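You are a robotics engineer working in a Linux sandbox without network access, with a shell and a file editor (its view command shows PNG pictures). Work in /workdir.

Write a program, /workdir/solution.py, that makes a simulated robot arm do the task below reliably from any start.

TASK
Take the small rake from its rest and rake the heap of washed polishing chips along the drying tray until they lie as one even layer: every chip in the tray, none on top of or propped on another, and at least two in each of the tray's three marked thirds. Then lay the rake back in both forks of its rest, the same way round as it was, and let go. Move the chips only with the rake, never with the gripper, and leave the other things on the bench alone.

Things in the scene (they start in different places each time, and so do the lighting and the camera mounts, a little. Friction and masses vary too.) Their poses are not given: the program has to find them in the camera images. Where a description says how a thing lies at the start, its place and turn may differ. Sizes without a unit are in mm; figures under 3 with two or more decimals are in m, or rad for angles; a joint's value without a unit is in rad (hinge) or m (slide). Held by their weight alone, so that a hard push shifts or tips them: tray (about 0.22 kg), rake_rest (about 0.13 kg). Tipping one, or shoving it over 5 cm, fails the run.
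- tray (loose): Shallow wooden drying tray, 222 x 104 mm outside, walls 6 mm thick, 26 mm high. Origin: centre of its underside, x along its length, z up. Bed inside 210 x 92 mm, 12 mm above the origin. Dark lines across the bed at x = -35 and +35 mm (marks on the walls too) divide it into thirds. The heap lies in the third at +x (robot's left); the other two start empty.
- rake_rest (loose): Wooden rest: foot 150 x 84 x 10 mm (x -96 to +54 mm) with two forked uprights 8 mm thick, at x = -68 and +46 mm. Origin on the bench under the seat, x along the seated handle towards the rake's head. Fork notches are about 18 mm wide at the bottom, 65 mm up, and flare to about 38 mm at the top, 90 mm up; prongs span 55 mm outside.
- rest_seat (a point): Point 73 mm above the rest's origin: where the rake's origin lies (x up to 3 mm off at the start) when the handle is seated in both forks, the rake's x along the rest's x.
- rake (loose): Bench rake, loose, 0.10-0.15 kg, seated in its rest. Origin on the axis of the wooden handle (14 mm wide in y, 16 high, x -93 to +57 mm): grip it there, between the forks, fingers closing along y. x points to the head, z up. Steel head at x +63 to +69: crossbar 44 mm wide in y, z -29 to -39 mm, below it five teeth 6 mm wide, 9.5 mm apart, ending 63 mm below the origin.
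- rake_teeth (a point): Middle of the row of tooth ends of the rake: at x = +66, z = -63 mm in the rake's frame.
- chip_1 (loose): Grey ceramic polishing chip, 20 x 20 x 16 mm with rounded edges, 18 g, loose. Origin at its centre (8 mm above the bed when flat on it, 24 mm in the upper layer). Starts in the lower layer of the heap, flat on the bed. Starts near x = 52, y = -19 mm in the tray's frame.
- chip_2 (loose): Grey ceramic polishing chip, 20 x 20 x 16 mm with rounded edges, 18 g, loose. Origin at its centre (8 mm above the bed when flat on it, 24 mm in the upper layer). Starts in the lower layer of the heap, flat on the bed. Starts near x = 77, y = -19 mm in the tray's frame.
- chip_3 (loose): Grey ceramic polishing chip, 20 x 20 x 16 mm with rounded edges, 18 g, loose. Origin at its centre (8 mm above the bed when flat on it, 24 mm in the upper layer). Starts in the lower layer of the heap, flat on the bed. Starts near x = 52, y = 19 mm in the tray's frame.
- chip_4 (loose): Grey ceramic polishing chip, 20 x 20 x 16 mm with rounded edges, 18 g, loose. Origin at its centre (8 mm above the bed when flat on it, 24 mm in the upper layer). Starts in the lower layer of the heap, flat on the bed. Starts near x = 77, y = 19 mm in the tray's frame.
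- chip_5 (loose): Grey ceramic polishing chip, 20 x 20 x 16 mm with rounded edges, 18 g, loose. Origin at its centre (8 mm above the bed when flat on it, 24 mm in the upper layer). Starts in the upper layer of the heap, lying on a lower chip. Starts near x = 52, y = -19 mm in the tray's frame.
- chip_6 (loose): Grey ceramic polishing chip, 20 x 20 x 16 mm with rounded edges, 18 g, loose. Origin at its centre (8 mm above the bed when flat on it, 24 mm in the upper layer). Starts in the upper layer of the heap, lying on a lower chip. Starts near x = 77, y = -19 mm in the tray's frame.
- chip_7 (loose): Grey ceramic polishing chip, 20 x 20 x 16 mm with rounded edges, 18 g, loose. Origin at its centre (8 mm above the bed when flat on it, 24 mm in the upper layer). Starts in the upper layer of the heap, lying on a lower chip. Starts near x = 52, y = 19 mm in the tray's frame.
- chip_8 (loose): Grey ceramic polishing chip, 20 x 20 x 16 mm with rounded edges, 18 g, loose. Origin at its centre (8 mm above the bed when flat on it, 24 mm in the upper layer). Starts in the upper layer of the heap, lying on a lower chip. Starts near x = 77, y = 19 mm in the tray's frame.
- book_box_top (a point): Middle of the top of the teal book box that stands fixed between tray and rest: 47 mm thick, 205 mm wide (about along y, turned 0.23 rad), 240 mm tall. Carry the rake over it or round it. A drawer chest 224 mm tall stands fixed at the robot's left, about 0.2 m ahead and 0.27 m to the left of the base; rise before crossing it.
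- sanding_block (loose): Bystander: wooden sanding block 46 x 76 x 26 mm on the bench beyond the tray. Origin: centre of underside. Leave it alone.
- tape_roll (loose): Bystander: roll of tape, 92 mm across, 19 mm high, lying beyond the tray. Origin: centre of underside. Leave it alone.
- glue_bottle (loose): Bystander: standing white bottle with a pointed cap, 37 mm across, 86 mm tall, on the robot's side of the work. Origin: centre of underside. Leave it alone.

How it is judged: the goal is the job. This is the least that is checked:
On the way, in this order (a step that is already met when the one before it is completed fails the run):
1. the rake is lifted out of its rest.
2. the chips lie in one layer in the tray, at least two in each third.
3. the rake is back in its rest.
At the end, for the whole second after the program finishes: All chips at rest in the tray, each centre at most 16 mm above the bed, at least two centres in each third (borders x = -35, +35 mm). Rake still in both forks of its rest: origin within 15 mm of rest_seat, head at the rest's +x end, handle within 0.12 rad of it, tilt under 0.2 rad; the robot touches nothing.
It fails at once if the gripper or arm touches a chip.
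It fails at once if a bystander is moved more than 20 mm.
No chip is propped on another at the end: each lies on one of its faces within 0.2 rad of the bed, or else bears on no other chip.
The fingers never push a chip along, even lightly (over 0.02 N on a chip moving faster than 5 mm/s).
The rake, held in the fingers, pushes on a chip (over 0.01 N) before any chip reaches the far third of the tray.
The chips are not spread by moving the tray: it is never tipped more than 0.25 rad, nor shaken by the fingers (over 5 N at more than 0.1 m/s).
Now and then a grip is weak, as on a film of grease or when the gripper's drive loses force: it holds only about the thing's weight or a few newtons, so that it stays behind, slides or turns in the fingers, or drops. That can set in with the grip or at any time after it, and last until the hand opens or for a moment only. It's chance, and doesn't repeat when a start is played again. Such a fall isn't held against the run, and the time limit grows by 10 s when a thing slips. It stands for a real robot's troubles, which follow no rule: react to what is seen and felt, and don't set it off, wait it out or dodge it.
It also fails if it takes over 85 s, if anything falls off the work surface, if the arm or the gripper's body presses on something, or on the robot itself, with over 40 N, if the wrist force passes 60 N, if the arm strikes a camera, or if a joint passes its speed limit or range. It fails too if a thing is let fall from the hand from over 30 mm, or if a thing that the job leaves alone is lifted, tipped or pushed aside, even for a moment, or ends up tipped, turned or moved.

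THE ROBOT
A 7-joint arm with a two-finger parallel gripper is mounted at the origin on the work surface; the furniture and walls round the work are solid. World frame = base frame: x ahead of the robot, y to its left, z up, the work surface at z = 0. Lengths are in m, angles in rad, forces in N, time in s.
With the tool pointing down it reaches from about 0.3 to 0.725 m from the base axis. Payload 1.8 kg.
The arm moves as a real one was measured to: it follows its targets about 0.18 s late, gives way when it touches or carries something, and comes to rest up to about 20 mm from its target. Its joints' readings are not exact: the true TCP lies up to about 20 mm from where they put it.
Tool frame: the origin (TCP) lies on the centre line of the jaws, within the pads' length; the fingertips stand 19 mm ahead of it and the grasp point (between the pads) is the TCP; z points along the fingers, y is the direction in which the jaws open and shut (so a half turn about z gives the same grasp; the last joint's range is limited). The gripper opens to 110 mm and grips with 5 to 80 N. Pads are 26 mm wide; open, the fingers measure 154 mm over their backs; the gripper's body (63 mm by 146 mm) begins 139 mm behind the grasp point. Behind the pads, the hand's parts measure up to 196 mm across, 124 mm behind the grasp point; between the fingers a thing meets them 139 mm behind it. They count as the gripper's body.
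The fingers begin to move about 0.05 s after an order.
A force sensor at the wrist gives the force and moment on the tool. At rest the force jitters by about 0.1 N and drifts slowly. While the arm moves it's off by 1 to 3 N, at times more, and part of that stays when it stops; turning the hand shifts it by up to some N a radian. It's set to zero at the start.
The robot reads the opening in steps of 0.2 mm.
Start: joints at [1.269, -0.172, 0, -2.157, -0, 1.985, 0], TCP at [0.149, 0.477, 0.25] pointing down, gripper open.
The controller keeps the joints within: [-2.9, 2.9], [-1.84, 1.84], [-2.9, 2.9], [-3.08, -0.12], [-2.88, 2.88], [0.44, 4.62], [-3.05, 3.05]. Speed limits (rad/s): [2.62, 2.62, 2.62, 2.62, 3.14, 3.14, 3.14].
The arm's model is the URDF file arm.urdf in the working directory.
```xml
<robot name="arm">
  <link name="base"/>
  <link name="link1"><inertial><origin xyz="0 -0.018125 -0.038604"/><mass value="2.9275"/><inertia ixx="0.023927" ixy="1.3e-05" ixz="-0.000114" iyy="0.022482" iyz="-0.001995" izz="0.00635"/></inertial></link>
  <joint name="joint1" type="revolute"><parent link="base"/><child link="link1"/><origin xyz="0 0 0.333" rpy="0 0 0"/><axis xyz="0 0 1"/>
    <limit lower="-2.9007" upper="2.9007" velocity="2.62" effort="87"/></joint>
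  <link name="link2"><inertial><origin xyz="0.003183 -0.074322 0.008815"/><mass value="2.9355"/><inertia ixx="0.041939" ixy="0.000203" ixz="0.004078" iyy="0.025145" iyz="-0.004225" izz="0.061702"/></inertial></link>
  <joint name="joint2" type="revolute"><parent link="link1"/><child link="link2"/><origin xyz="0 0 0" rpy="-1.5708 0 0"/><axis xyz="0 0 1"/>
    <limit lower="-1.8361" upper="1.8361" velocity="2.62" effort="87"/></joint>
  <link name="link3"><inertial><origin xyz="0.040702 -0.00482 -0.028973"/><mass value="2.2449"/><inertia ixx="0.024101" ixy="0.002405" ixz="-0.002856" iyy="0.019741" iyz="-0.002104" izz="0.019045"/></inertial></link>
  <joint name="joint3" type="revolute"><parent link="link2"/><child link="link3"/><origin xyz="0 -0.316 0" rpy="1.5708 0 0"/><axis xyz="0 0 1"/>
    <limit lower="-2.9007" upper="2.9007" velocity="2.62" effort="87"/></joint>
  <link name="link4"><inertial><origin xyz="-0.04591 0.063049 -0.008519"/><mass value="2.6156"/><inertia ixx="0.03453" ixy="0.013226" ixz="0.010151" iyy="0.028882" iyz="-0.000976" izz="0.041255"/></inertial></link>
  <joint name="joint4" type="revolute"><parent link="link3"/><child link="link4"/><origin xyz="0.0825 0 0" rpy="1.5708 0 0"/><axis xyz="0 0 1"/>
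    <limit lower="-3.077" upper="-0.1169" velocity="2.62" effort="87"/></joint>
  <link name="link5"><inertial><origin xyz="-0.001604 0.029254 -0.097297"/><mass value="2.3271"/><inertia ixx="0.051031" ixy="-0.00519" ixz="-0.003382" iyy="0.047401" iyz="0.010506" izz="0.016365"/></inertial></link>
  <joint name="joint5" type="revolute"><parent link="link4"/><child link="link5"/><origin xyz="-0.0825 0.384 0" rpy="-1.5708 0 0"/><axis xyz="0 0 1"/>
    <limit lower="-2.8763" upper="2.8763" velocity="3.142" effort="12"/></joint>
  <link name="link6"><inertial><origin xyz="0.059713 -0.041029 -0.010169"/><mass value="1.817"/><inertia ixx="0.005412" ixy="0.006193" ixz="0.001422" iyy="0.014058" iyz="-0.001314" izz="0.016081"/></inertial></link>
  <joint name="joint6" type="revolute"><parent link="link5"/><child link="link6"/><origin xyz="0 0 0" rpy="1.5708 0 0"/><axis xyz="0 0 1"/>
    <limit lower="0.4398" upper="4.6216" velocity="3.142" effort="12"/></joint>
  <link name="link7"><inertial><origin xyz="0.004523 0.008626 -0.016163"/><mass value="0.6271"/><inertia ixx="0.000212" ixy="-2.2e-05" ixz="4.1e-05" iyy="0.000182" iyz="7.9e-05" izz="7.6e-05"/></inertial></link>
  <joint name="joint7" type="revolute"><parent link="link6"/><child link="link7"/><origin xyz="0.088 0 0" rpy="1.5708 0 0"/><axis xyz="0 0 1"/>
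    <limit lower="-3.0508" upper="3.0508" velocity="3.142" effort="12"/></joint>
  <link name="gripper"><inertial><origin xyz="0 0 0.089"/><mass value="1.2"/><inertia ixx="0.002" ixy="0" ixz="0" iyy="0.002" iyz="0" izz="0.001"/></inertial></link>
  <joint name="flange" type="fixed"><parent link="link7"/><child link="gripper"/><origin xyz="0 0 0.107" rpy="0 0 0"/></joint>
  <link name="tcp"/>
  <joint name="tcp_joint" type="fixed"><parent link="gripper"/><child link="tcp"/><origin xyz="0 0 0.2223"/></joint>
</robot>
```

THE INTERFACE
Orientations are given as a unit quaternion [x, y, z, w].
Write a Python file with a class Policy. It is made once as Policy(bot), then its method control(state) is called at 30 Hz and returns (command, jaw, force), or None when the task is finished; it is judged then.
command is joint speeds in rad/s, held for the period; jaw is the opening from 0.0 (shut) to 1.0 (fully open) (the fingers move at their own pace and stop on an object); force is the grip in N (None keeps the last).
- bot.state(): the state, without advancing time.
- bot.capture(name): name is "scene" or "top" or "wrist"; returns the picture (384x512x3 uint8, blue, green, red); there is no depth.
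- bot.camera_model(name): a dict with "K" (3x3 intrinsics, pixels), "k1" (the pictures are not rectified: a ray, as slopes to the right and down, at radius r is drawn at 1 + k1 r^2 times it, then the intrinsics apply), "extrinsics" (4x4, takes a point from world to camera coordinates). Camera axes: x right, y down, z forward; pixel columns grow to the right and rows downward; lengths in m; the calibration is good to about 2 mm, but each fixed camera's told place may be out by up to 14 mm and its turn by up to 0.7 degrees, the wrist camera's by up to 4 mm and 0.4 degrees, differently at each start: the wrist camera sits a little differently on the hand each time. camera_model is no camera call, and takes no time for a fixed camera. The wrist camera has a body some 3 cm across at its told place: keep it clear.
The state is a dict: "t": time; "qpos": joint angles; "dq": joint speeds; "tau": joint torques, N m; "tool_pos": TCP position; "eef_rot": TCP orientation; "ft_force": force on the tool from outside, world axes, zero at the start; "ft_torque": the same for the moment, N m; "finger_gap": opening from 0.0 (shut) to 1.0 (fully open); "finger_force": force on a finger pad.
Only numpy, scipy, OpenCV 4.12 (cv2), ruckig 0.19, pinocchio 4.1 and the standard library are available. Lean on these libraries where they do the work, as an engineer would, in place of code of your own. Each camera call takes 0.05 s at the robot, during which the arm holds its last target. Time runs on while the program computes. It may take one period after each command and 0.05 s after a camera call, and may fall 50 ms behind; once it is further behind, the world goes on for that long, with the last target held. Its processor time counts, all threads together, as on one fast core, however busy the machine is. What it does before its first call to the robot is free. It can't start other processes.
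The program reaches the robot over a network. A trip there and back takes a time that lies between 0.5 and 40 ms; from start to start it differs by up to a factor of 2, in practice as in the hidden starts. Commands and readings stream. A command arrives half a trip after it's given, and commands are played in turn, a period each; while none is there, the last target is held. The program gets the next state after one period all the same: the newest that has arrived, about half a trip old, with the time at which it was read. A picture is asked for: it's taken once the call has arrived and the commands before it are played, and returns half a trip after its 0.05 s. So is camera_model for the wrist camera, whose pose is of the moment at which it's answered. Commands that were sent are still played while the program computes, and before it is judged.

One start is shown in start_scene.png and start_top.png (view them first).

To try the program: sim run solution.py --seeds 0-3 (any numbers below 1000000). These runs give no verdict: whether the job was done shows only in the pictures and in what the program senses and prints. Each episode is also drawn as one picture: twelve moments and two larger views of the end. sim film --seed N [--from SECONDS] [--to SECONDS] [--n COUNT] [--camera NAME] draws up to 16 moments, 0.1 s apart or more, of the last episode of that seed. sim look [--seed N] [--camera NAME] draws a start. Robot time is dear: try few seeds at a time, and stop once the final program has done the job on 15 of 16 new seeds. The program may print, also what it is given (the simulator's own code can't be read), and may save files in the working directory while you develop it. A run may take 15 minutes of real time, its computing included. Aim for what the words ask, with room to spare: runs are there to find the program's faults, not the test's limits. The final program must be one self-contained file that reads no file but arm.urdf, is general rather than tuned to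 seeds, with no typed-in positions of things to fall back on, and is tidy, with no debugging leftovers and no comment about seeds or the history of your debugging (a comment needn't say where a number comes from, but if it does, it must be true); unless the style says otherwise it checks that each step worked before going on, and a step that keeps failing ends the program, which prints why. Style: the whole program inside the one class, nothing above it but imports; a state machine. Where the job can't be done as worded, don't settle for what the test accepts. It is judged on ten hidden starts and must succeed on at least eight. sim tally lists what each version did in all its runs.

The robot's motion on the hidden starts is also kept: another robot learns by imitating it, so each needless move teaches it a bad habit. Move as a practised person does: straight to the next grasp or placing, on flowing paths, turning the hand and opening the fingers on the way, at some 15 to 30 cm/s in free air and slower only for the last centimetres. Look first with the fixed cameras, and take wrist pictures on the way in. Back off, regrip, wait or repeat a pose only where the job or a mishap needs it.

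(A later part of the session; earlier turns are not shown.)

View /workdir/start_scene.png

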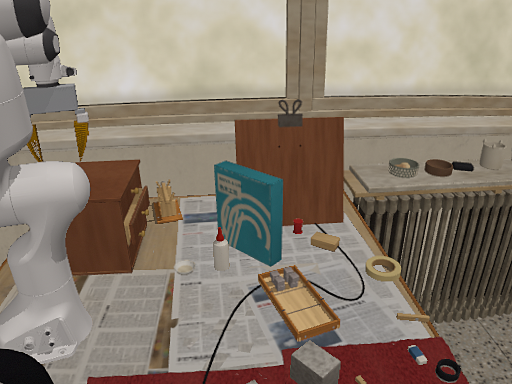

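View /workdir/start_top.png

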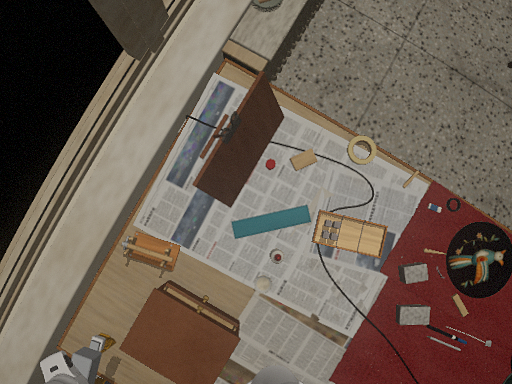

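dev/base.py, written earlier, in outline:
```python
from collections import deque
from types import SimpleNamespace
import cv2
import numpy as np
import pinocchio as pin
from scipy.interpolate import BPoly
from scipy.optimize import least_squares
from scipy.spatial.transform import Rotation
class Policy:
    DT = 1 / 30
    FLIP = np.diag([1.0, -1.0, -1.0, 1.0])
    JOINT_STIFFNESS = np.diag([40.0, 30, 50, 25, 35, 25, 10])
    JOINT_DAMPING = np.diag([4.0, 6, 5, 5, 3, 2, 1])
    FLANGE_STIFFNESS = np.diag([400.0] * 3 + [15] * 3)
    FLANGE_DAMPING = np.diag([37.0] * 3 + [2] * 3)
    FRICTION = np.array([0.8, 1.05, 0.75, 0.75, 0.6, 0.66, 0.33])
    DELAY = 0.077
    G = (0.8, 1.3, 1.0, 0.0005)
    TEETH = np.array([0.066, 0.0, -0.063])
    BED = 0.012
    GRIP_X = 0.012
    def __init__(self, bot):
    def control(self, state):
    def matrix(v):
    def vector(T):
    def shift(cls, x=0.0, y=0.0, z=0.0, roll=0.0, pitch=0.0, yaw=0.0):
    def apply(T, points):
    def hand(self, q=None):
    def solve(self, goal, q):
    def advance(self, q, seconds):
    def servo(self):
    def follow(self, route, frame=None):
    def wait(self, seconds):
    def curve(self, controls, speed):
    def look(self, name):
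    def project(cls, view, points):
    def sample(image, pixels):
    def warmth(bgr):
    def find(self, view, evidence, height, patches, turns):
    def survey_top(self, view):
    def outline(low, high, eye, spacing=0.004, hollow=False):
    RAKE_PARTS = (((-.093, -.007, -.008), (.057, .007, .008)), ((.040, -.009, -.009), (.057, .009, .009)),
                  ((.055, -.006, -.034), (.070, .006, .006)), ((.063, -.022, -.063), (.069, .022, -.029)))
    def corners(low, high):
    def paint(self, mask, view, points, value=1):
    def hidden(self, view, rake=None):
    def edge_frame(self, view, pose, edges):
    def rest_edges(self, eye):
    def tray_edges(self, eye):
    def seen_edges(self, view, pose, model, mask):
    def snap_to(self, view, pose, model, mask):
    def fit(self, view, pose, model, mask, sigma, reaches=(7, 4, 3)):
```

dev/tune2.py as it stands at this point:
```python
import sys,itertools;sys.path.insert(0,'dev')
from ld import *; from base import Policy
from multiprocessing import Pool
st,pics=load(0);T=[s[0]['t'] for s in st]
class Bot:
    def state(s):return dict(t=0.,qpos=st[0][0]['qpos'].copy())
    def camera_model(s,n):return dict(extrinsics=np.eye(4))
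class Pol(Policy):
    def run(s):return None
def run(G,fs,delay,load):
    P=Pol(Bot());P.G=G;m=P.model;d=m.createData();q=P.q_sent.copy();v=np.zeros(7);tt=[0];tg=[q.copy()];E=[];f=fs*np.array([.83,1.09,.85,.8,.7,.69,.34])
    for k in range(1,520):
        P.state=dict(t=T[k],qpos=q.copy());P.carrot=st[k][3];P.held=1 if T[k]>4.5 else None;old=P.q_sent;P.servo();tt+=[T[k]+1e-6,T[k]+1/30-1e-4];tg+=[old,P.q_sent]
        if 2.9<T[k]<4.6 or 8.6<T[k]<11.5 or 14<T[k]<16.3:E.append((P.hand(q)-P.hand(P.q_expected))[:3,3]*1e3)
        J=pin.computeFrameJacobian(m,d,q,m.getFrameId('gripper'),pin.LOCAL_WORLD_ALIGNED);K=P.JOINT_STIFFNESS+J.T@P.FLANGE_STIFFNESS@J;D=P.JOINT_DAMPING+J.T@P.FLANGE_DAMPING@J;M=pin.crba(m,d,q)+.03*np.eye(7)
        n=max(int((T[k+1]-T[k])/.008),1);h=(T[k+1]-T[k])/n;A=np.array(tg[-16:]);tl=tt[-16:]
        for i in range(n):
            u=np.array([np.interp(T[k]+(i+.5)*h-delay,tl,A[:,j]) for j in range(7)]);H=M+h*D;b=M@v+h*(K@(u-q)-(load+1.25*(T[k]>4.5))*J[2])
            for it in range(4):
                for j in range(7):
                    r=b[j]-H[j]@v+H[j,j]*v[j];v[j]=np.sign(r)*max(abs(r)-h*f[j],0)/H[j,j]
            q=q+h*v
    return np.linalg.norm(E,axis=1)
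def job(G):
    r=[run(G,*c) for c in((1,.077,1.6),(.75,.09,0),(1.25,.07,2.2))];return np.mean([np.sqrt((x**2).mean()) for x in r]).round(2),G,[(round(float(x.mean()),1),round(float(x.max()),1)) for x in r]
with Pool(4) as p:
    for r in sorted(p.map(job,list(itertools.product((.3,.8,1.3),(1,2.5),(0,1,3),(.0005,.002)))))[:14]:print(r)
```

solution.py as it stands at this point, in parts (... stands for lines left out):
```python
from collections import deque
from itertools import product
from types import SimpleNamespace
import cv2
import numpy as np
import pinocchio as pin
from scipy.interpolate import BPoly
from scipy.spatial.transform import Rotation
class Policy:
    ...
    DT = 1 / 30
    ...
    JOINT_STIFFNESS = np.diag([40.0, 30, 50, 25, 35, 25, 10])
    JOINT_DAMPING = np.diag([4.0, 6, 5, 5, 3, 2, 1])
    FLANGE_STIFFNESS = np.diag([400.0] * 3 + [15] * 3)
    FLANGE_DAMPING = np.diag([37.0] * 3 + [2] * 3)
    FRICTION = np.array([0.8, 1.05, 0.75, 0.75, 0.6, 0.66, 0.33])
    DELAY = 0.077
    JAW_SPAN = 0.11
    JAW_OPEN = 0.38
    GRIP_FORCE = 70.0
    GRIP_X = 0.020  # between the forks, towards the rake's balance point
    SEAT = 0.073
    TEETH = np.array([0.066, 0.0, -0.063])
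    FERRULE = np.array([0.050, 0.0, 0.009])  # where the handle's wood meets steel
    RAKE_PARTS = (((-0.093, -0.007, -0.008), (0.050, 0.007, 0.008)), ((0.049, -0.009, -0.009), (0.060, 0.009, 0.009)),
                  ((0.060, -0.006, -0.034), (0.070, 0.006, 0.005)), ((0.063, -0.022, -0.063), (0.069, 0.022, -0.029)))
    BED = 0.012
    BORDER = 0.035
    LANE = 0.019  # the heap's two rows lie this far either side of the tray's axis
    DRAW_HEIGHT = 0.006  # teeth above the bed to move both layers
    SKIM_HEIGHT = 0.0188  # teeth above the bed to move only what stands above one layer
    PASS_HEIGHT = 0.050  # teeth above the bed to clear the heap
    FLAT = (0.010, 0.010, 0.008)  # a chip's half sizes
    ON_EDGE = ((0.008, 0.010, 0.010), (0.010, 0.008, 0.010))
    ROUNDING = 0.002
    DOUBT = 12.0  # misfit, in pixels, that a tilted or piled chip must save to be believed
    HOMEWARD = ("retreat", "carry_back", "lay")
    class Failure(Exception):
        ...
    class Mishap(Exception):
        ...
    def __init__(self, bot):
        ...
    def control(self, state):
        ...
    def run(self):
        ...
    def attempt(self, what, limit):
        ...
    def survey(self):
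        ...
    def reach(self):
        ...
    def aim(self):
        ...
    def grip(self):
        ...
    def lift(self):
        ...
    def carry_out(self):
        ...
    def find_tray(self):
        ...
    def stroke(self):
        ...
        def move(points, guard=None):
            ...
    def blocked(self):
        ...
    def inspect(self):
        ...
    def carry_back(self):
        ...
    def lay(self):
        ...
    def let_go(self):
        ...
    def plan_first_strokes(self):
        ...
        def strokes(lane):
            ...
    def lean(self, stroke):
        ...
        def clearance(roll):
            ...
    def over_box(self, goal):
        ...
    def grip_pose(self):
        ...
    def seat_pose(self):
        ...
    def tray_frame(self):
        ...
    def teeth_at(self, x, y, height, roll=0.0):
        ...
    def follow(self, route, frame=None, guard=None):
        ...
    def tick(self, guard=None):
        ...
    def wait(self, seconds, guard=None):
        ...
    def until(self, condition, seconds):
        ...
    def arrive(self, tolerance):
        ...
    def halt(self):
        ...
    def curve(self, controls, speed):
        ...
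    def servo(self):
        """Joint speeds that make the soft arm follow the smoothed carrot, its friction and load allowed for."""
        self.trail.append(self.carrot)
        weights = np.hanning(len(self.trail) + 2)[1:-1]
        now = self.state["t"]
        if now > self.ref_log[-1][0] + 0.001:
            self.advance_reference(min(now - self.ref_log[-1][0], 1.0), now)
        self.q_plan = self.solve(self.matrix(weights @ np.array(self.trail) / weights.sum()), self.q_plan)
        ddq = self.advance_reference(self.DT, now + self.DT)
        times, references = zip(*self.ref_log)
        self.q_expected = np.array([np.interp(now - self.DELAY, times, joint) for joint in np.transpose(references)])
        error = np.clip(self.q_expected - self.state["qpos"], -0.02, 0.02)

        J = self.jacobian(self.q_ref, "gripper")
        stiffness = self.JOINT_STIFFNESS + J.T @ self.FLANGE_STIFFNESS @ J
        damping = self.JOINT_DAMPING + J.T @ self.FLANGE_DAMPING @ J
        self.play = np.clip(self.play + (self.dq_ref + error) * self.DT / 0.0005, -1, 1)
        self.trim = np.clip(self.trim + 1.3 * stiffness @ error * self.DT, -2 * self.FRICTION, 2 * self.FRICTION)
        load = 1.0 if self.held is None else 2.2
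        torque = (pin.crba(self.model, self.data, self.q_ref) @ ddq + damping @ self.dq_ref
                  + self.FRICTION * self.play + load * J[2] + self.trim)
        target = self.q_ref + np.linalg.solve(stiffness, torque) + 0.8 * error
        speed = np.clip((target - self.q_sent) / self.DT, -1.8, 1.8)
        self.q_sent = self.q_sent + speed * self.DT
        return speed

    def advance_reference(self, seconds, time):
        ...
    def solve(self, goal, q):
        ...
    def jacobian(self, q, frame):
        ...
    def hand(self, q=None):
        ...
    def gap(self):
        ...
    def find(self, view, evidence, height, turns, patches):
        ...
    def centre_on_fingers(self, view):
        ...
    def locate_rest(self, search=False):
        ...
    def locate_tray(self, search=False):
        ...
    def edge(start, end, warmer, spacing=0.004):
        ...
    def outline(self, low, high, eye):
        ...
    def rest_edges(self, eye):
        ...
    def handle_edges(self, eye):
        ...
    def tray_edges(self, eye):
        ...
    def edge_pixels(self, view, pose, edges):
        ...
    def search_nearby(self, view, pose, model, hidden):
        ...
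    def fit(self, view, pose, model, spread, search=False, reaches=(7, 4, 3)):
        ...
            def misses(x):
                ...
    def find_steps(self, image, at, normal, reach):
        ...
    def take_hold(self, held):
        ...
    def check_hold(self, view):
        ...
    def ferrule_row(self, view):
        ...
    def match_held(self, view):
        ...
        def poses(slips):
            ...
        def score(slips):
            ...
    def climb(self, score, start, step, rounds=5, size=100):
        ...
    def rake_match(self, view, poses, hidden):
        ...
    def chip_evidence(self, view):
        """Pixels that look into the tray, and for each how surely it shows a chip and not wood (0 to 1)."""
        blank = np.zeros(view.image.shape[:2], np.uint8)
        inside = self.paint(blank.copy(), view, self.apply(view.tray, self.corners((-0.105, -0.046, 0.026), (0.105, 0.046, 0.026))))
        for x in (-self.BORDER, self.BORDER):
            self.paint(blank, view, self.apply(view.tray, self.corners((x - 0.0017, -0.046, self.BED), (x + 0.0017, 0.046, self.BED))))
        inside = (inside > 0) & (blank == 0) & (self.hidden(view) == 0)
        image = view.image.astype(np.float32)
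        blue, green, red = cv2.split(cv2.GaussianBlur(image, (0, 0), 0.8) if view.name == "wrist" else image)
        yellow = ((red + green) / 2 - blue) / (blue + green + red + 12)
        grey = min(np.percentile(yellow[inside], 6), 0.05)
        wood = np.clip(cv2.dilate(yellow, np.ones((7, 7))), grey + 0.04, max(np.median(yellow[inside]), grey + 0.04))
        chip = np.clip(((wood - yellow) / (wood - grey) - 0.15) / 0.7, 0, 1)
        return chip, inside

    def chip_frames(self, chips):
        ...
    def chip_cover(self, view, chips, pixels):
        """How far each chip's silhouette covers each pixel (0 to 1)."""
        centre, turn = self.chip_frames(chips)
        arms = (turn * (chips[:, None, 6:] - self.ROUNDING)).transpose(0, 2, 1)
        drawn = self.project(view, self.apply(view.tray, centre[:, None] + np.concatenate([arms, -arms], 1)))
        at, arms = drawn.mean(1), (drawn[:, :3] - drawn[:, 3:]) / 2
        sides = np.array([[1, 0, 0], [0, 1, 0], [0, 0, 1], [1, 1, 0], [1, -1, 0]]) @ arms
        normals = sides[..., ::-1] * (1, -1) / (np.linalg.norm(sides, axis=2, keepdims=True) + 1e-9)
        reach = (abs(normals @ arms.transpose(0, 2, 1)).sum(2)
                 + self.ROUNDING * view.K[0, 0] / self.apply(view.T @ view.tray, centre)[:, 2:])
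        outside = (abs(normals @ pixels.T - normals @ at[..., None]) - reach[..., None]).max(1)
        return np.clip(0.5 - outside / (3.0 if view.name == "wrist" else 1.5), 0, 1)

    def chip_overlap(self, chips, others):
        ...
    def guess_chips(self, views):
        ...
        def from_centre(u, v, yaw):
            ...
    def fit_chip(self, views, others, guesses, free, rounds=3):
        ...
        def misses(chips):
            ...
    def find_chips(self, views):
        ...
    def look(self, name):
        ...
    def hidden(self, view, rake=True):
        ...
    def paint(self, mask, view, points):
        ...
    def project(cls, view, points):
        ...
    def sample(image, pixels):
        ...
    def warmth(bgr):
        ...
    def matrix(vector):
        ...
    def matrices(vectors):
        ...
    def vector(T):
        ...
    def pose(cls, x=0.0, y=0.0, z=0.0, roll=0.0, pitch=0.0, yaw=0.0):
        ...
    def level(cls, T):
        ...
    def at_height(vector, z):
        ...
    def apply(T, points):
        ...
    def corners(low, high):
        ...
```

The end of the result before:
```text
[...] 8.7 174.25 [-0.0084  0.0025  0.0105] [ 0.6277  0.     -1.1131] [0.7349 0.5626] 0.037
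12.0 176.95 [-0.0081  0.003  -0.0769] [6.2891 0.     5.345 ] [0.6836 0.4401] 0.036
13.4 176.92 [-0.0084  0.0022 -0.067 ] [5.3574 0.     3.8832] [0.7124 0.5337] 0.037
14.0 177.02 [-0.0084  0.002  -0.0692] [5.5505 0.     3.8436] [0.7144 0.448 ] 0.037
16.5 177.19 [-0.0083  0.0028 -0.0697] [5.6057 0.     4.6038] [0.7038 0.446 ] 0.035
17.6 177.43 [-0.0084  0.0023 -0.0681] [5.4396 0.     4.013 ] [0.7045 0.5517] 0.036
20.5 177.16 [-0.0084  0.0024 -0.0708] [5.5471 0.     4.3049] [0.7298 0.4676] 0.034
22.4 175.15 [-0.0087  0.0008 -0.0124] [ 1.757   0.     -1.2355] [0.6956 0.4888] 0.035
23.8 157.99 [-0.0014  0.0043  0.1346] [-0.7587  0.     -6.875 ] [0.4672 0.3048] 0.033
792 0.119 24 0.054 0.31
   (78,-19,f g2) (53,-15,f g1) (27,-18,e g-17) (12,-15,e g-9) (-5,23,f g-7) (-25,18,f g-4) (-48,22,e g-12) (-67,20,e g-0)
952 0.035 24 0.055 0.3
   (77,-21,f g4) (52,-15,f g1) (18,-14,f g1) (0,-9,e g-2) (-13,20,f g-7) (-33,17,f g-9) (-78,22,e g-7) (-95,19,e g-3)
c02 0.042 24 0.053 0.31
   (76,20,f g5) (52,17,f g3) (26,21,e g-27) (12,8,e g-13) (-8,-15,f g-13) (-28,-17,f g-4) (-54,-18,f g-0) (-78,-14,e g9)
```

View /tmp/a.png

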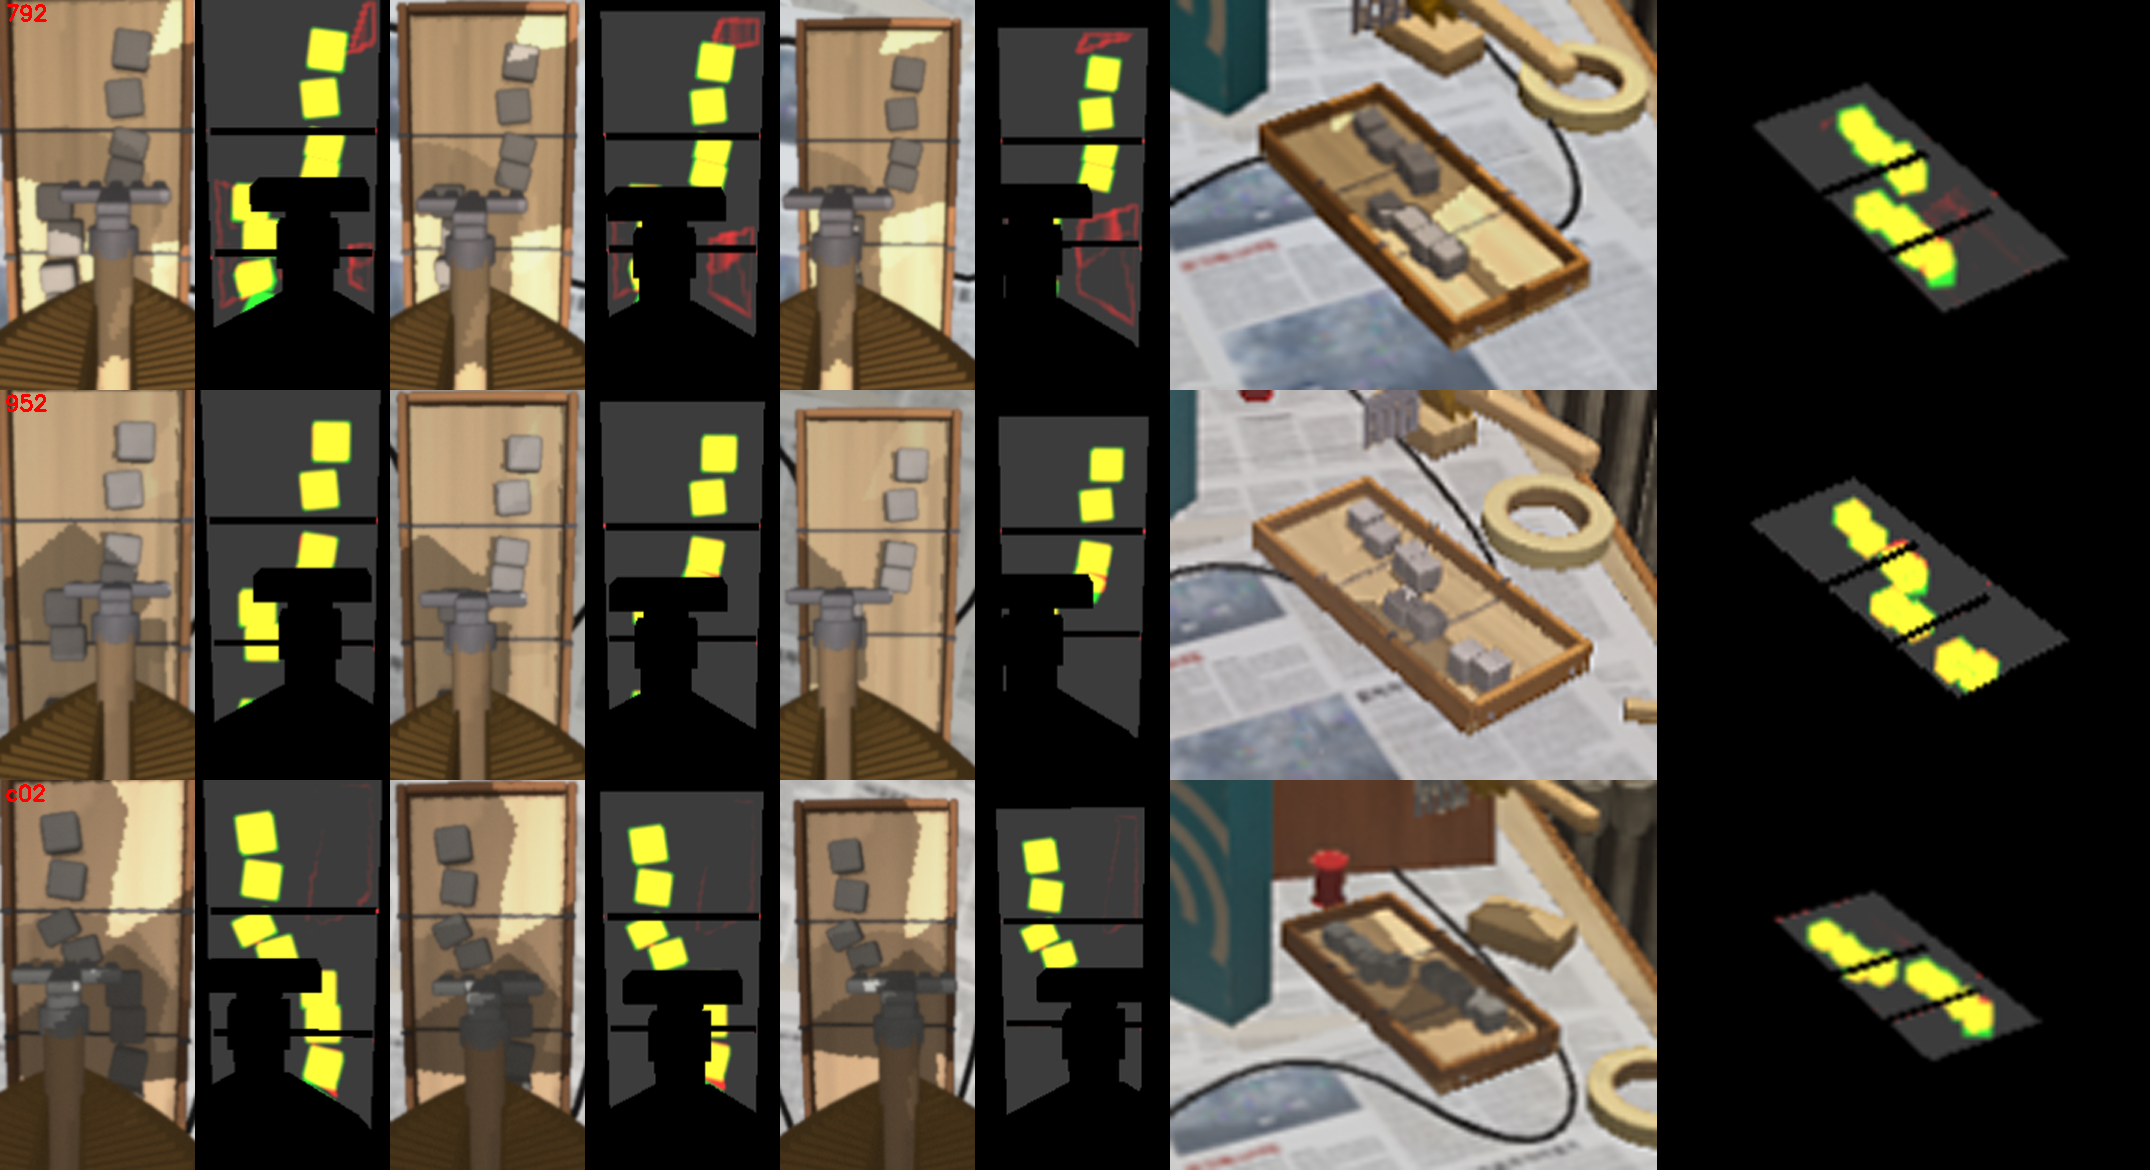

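```bash
cd /workdir; python - <<'E'
s=open('solution.py').read()
s=s.replace("yellow = ((red + green) / 2 - blue) /","yellow = (0.15 * red + 0.85 * green - blue) /").replace("grey = min(np.percentile(yellow[inside], 6), 0.05)","grey = min(np.percentile(yellow[inside], 6), 0.035)")
s=s.replace("return np.clip(0.5 - outside / (3.0 if","return np.clip(0.38 - outside / (3.0 if")
open('solution.py','w').write(s)
t=s.replace("+ 0.8 * error","+ self.G[0] * error + self.G[1] * np.clip((self.q_expected - self.qe_old) / max(now - self.t_old, .02) - self.state['dq'], -.1, .1); self.qe_old = self.q_expected; self.t_old = now").replace("1.3 * stiffness","self.G[2] * stiffness").replace("(self.dq_ref + error)","(self.dq_ref + self.G[3] * error)")
open('dev/tn.py','w').write(t)
u=open('dev/tune2.py').read()
u=u.replace("from base import","from tn import").replace("load(0)","load('792')").replace("qpos=st[0][0]['qpos'].copy())","qpos=st[0][0]['qpos'].copy(),ft_force=np.zeros(3))").replace("P.G=G;","P.G=G;P.qe_old=P.q_sent;P.t_old=0;").replace("qpos=q.copy())","qpos=q.copy(),dq=v.copy())").replace("range(1,520)","range(1,420)").replace("4.5","3.7").replace("2.9<T[k]<4.6 or 8.6<T[k]<11.5 or 14<T[k]<16.3","2.8<T[k]<3.7 or 7.8<T[k]<10.6 or 12.3<T[k]<13.5").replace("(.3,.8,1.3),(1,2.5),(0,1,3),(.0005,.002)","(.3,.8,1.3),(0,.06,.12,.2),(.7,1.3),(0,1)").replace("[:14]","[:48:2]")
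open('dev/tune3.py','w').write(u)
E
OMP_NUM_THREADS=1 python dev/tune3.py;OMP_NUM_THREADS=1 python dev/t_chips.py 792 952 c02
```

```text
(np.float64(1.21), (1.3, 0.06, 0.7, 0), [(0.9, 2.2), (1.4, 3.3), (1.0, 2.3)])
(np.float64(1.23), (0.8, 0.06, 0.7, 1), [(1.0, 2.1), (1.3, 2.8), (1.1, 2.6)])
(np.float64(1.32), (0.8, 0.06, 1.3, 1), [(1.0, 2.1), (1.3, 3.2), (1.2, 2.8)])
(np.float64(1.35), (1.3, 0.06, 1.3, 0), [(1.0, 2.2), (1.7, 3.5), (1.0, 2.3)])
(np.float64(1.44), (0.8, 0.12, 1.3, 0), [(1.2, 2.2), (1.5, 2.9), (1.2, 2.7)])
(np.float64(1.52), (0.8, 0, 0.7, 0), [(1.2, 2.3), (1.6, 3.4), (1.4, 2.9)])
(np.float64(1.6), (0.3, 0.06, 0.7, 1), [(1.3, 2.4), (1.7, 3.1), (1.5, 3.0)])
(np.float64(1.69), (0.3, 0.12, 0.7, 1), [(1.4, 2.2), (1.8, 2.9), (1.6, 2.9)])
(np.float64(1.7), (0.3, 0, 0.7, 1), [(1.4, 2.5), (1.7, 3.4), (1.6, 3.2)])
(np.float64(1.7), (0.3, 0.12, 0.7, 0), [(1.4, 2.3), (1.8, 3.0), (1.6, 2.9)])
(np.float64(1.71), (0.8, 0, 1.3, 1), [(1.3, 2.8), (1.9, 4.3), (1.4, 2.9)])
(np.float64(1.8), (0.3, 0, 1.3, 1), [(1.4, 2.9), (1.8, 4.6), (1.6, 3.7)])
(np.float64(1.82), (0.3, 0.12, 1.3, 1), [(1.5, 2.7), (2.0, 3.7), (1.6, 3.1)])
(np.float64(2.18), (1.3, 0.12, 0.7, 0), [(1.2, 3.0), (3.5, 8.0), (1.1, 2.7)])
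(np.float64(2.57), (0.3, 0.2, 0.7, 1), [(1.8, 4.0), (3.5, 8.8), (1.9, 3.3)])
(np.float64(2.68), (0.3, 0.2, 0.7, 0), [(1.9, 4.2), (3.7, 7.1), (1.9, 3.5)])
(np.float64(2.76), (0.3, 0.2, 1.3, 1), [(1.9, 3.7), (3.8, 8.8), (1.9, 3.3)])
(np.float64(3.22), (0.8, 0.2, 1.3, 0), [(2.5, 6.6), (4.7, 9.5), (1.7, 3.4)])
(np.float64(3.3), (0.8, 0.2, 1.3, 1), [(2.4, 5.7), (5.2, 9.7), (1.5, 4.3)])
(np.float64(3.52), (1.3, 0, 0.7, 0), [(1.4, 3.0), (6.3, 18.3), (1.4, 2.9)])
(np.float64(3.81), (1.3, 0.06, 0.7, 1), [(0.9, 2.1), (5.8, 27.4), (1.0, 2.3)])
(np.float64(4.97), (1.3, 0, 1.3, 0), [(1.6, 3.8), (9.1, 30.2), (1.7, 3.7)])
(np.float64(5.36), (1.3, 0.2, 1.3, 1), [(4.4, 11.2), (7.8, 20.0), (2.2, 4.2)])
(np.float64(6.82), (1.3, 0.2, 1.3, 0), [(4.0, 7.7), (12.4, 21.9), (2.4, 5.8)])
792 0.06 24 0.055 0.3
   (78,-19,f g0) (53,-15,f g1) (27,-18,e g-14) (12,-15,e g-9) (-4,23,f g-7) (-24,18,f g-5) (-47,22,e g-15) (-67,20,e g1)
952 0.029 24 0.055 0.31
   (77,-21,f g0) (52,-15,f g-0) (18,-14,f g1) (1,-10,e g-7) (-13,20,f g-6) (-33,17,f g-5) (-77,23,e g-7) (-94,19,e g-4)
c02 0.031 24 0.053 0.3
   (76,20,f g-2) (52,17,f g0) (26,21,e g-27) (12,8,e g-16) (-8,-15,f g-10) (-28,-17,f g-6) (-54,-18,f g1) (-78,-14,e g7)
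```

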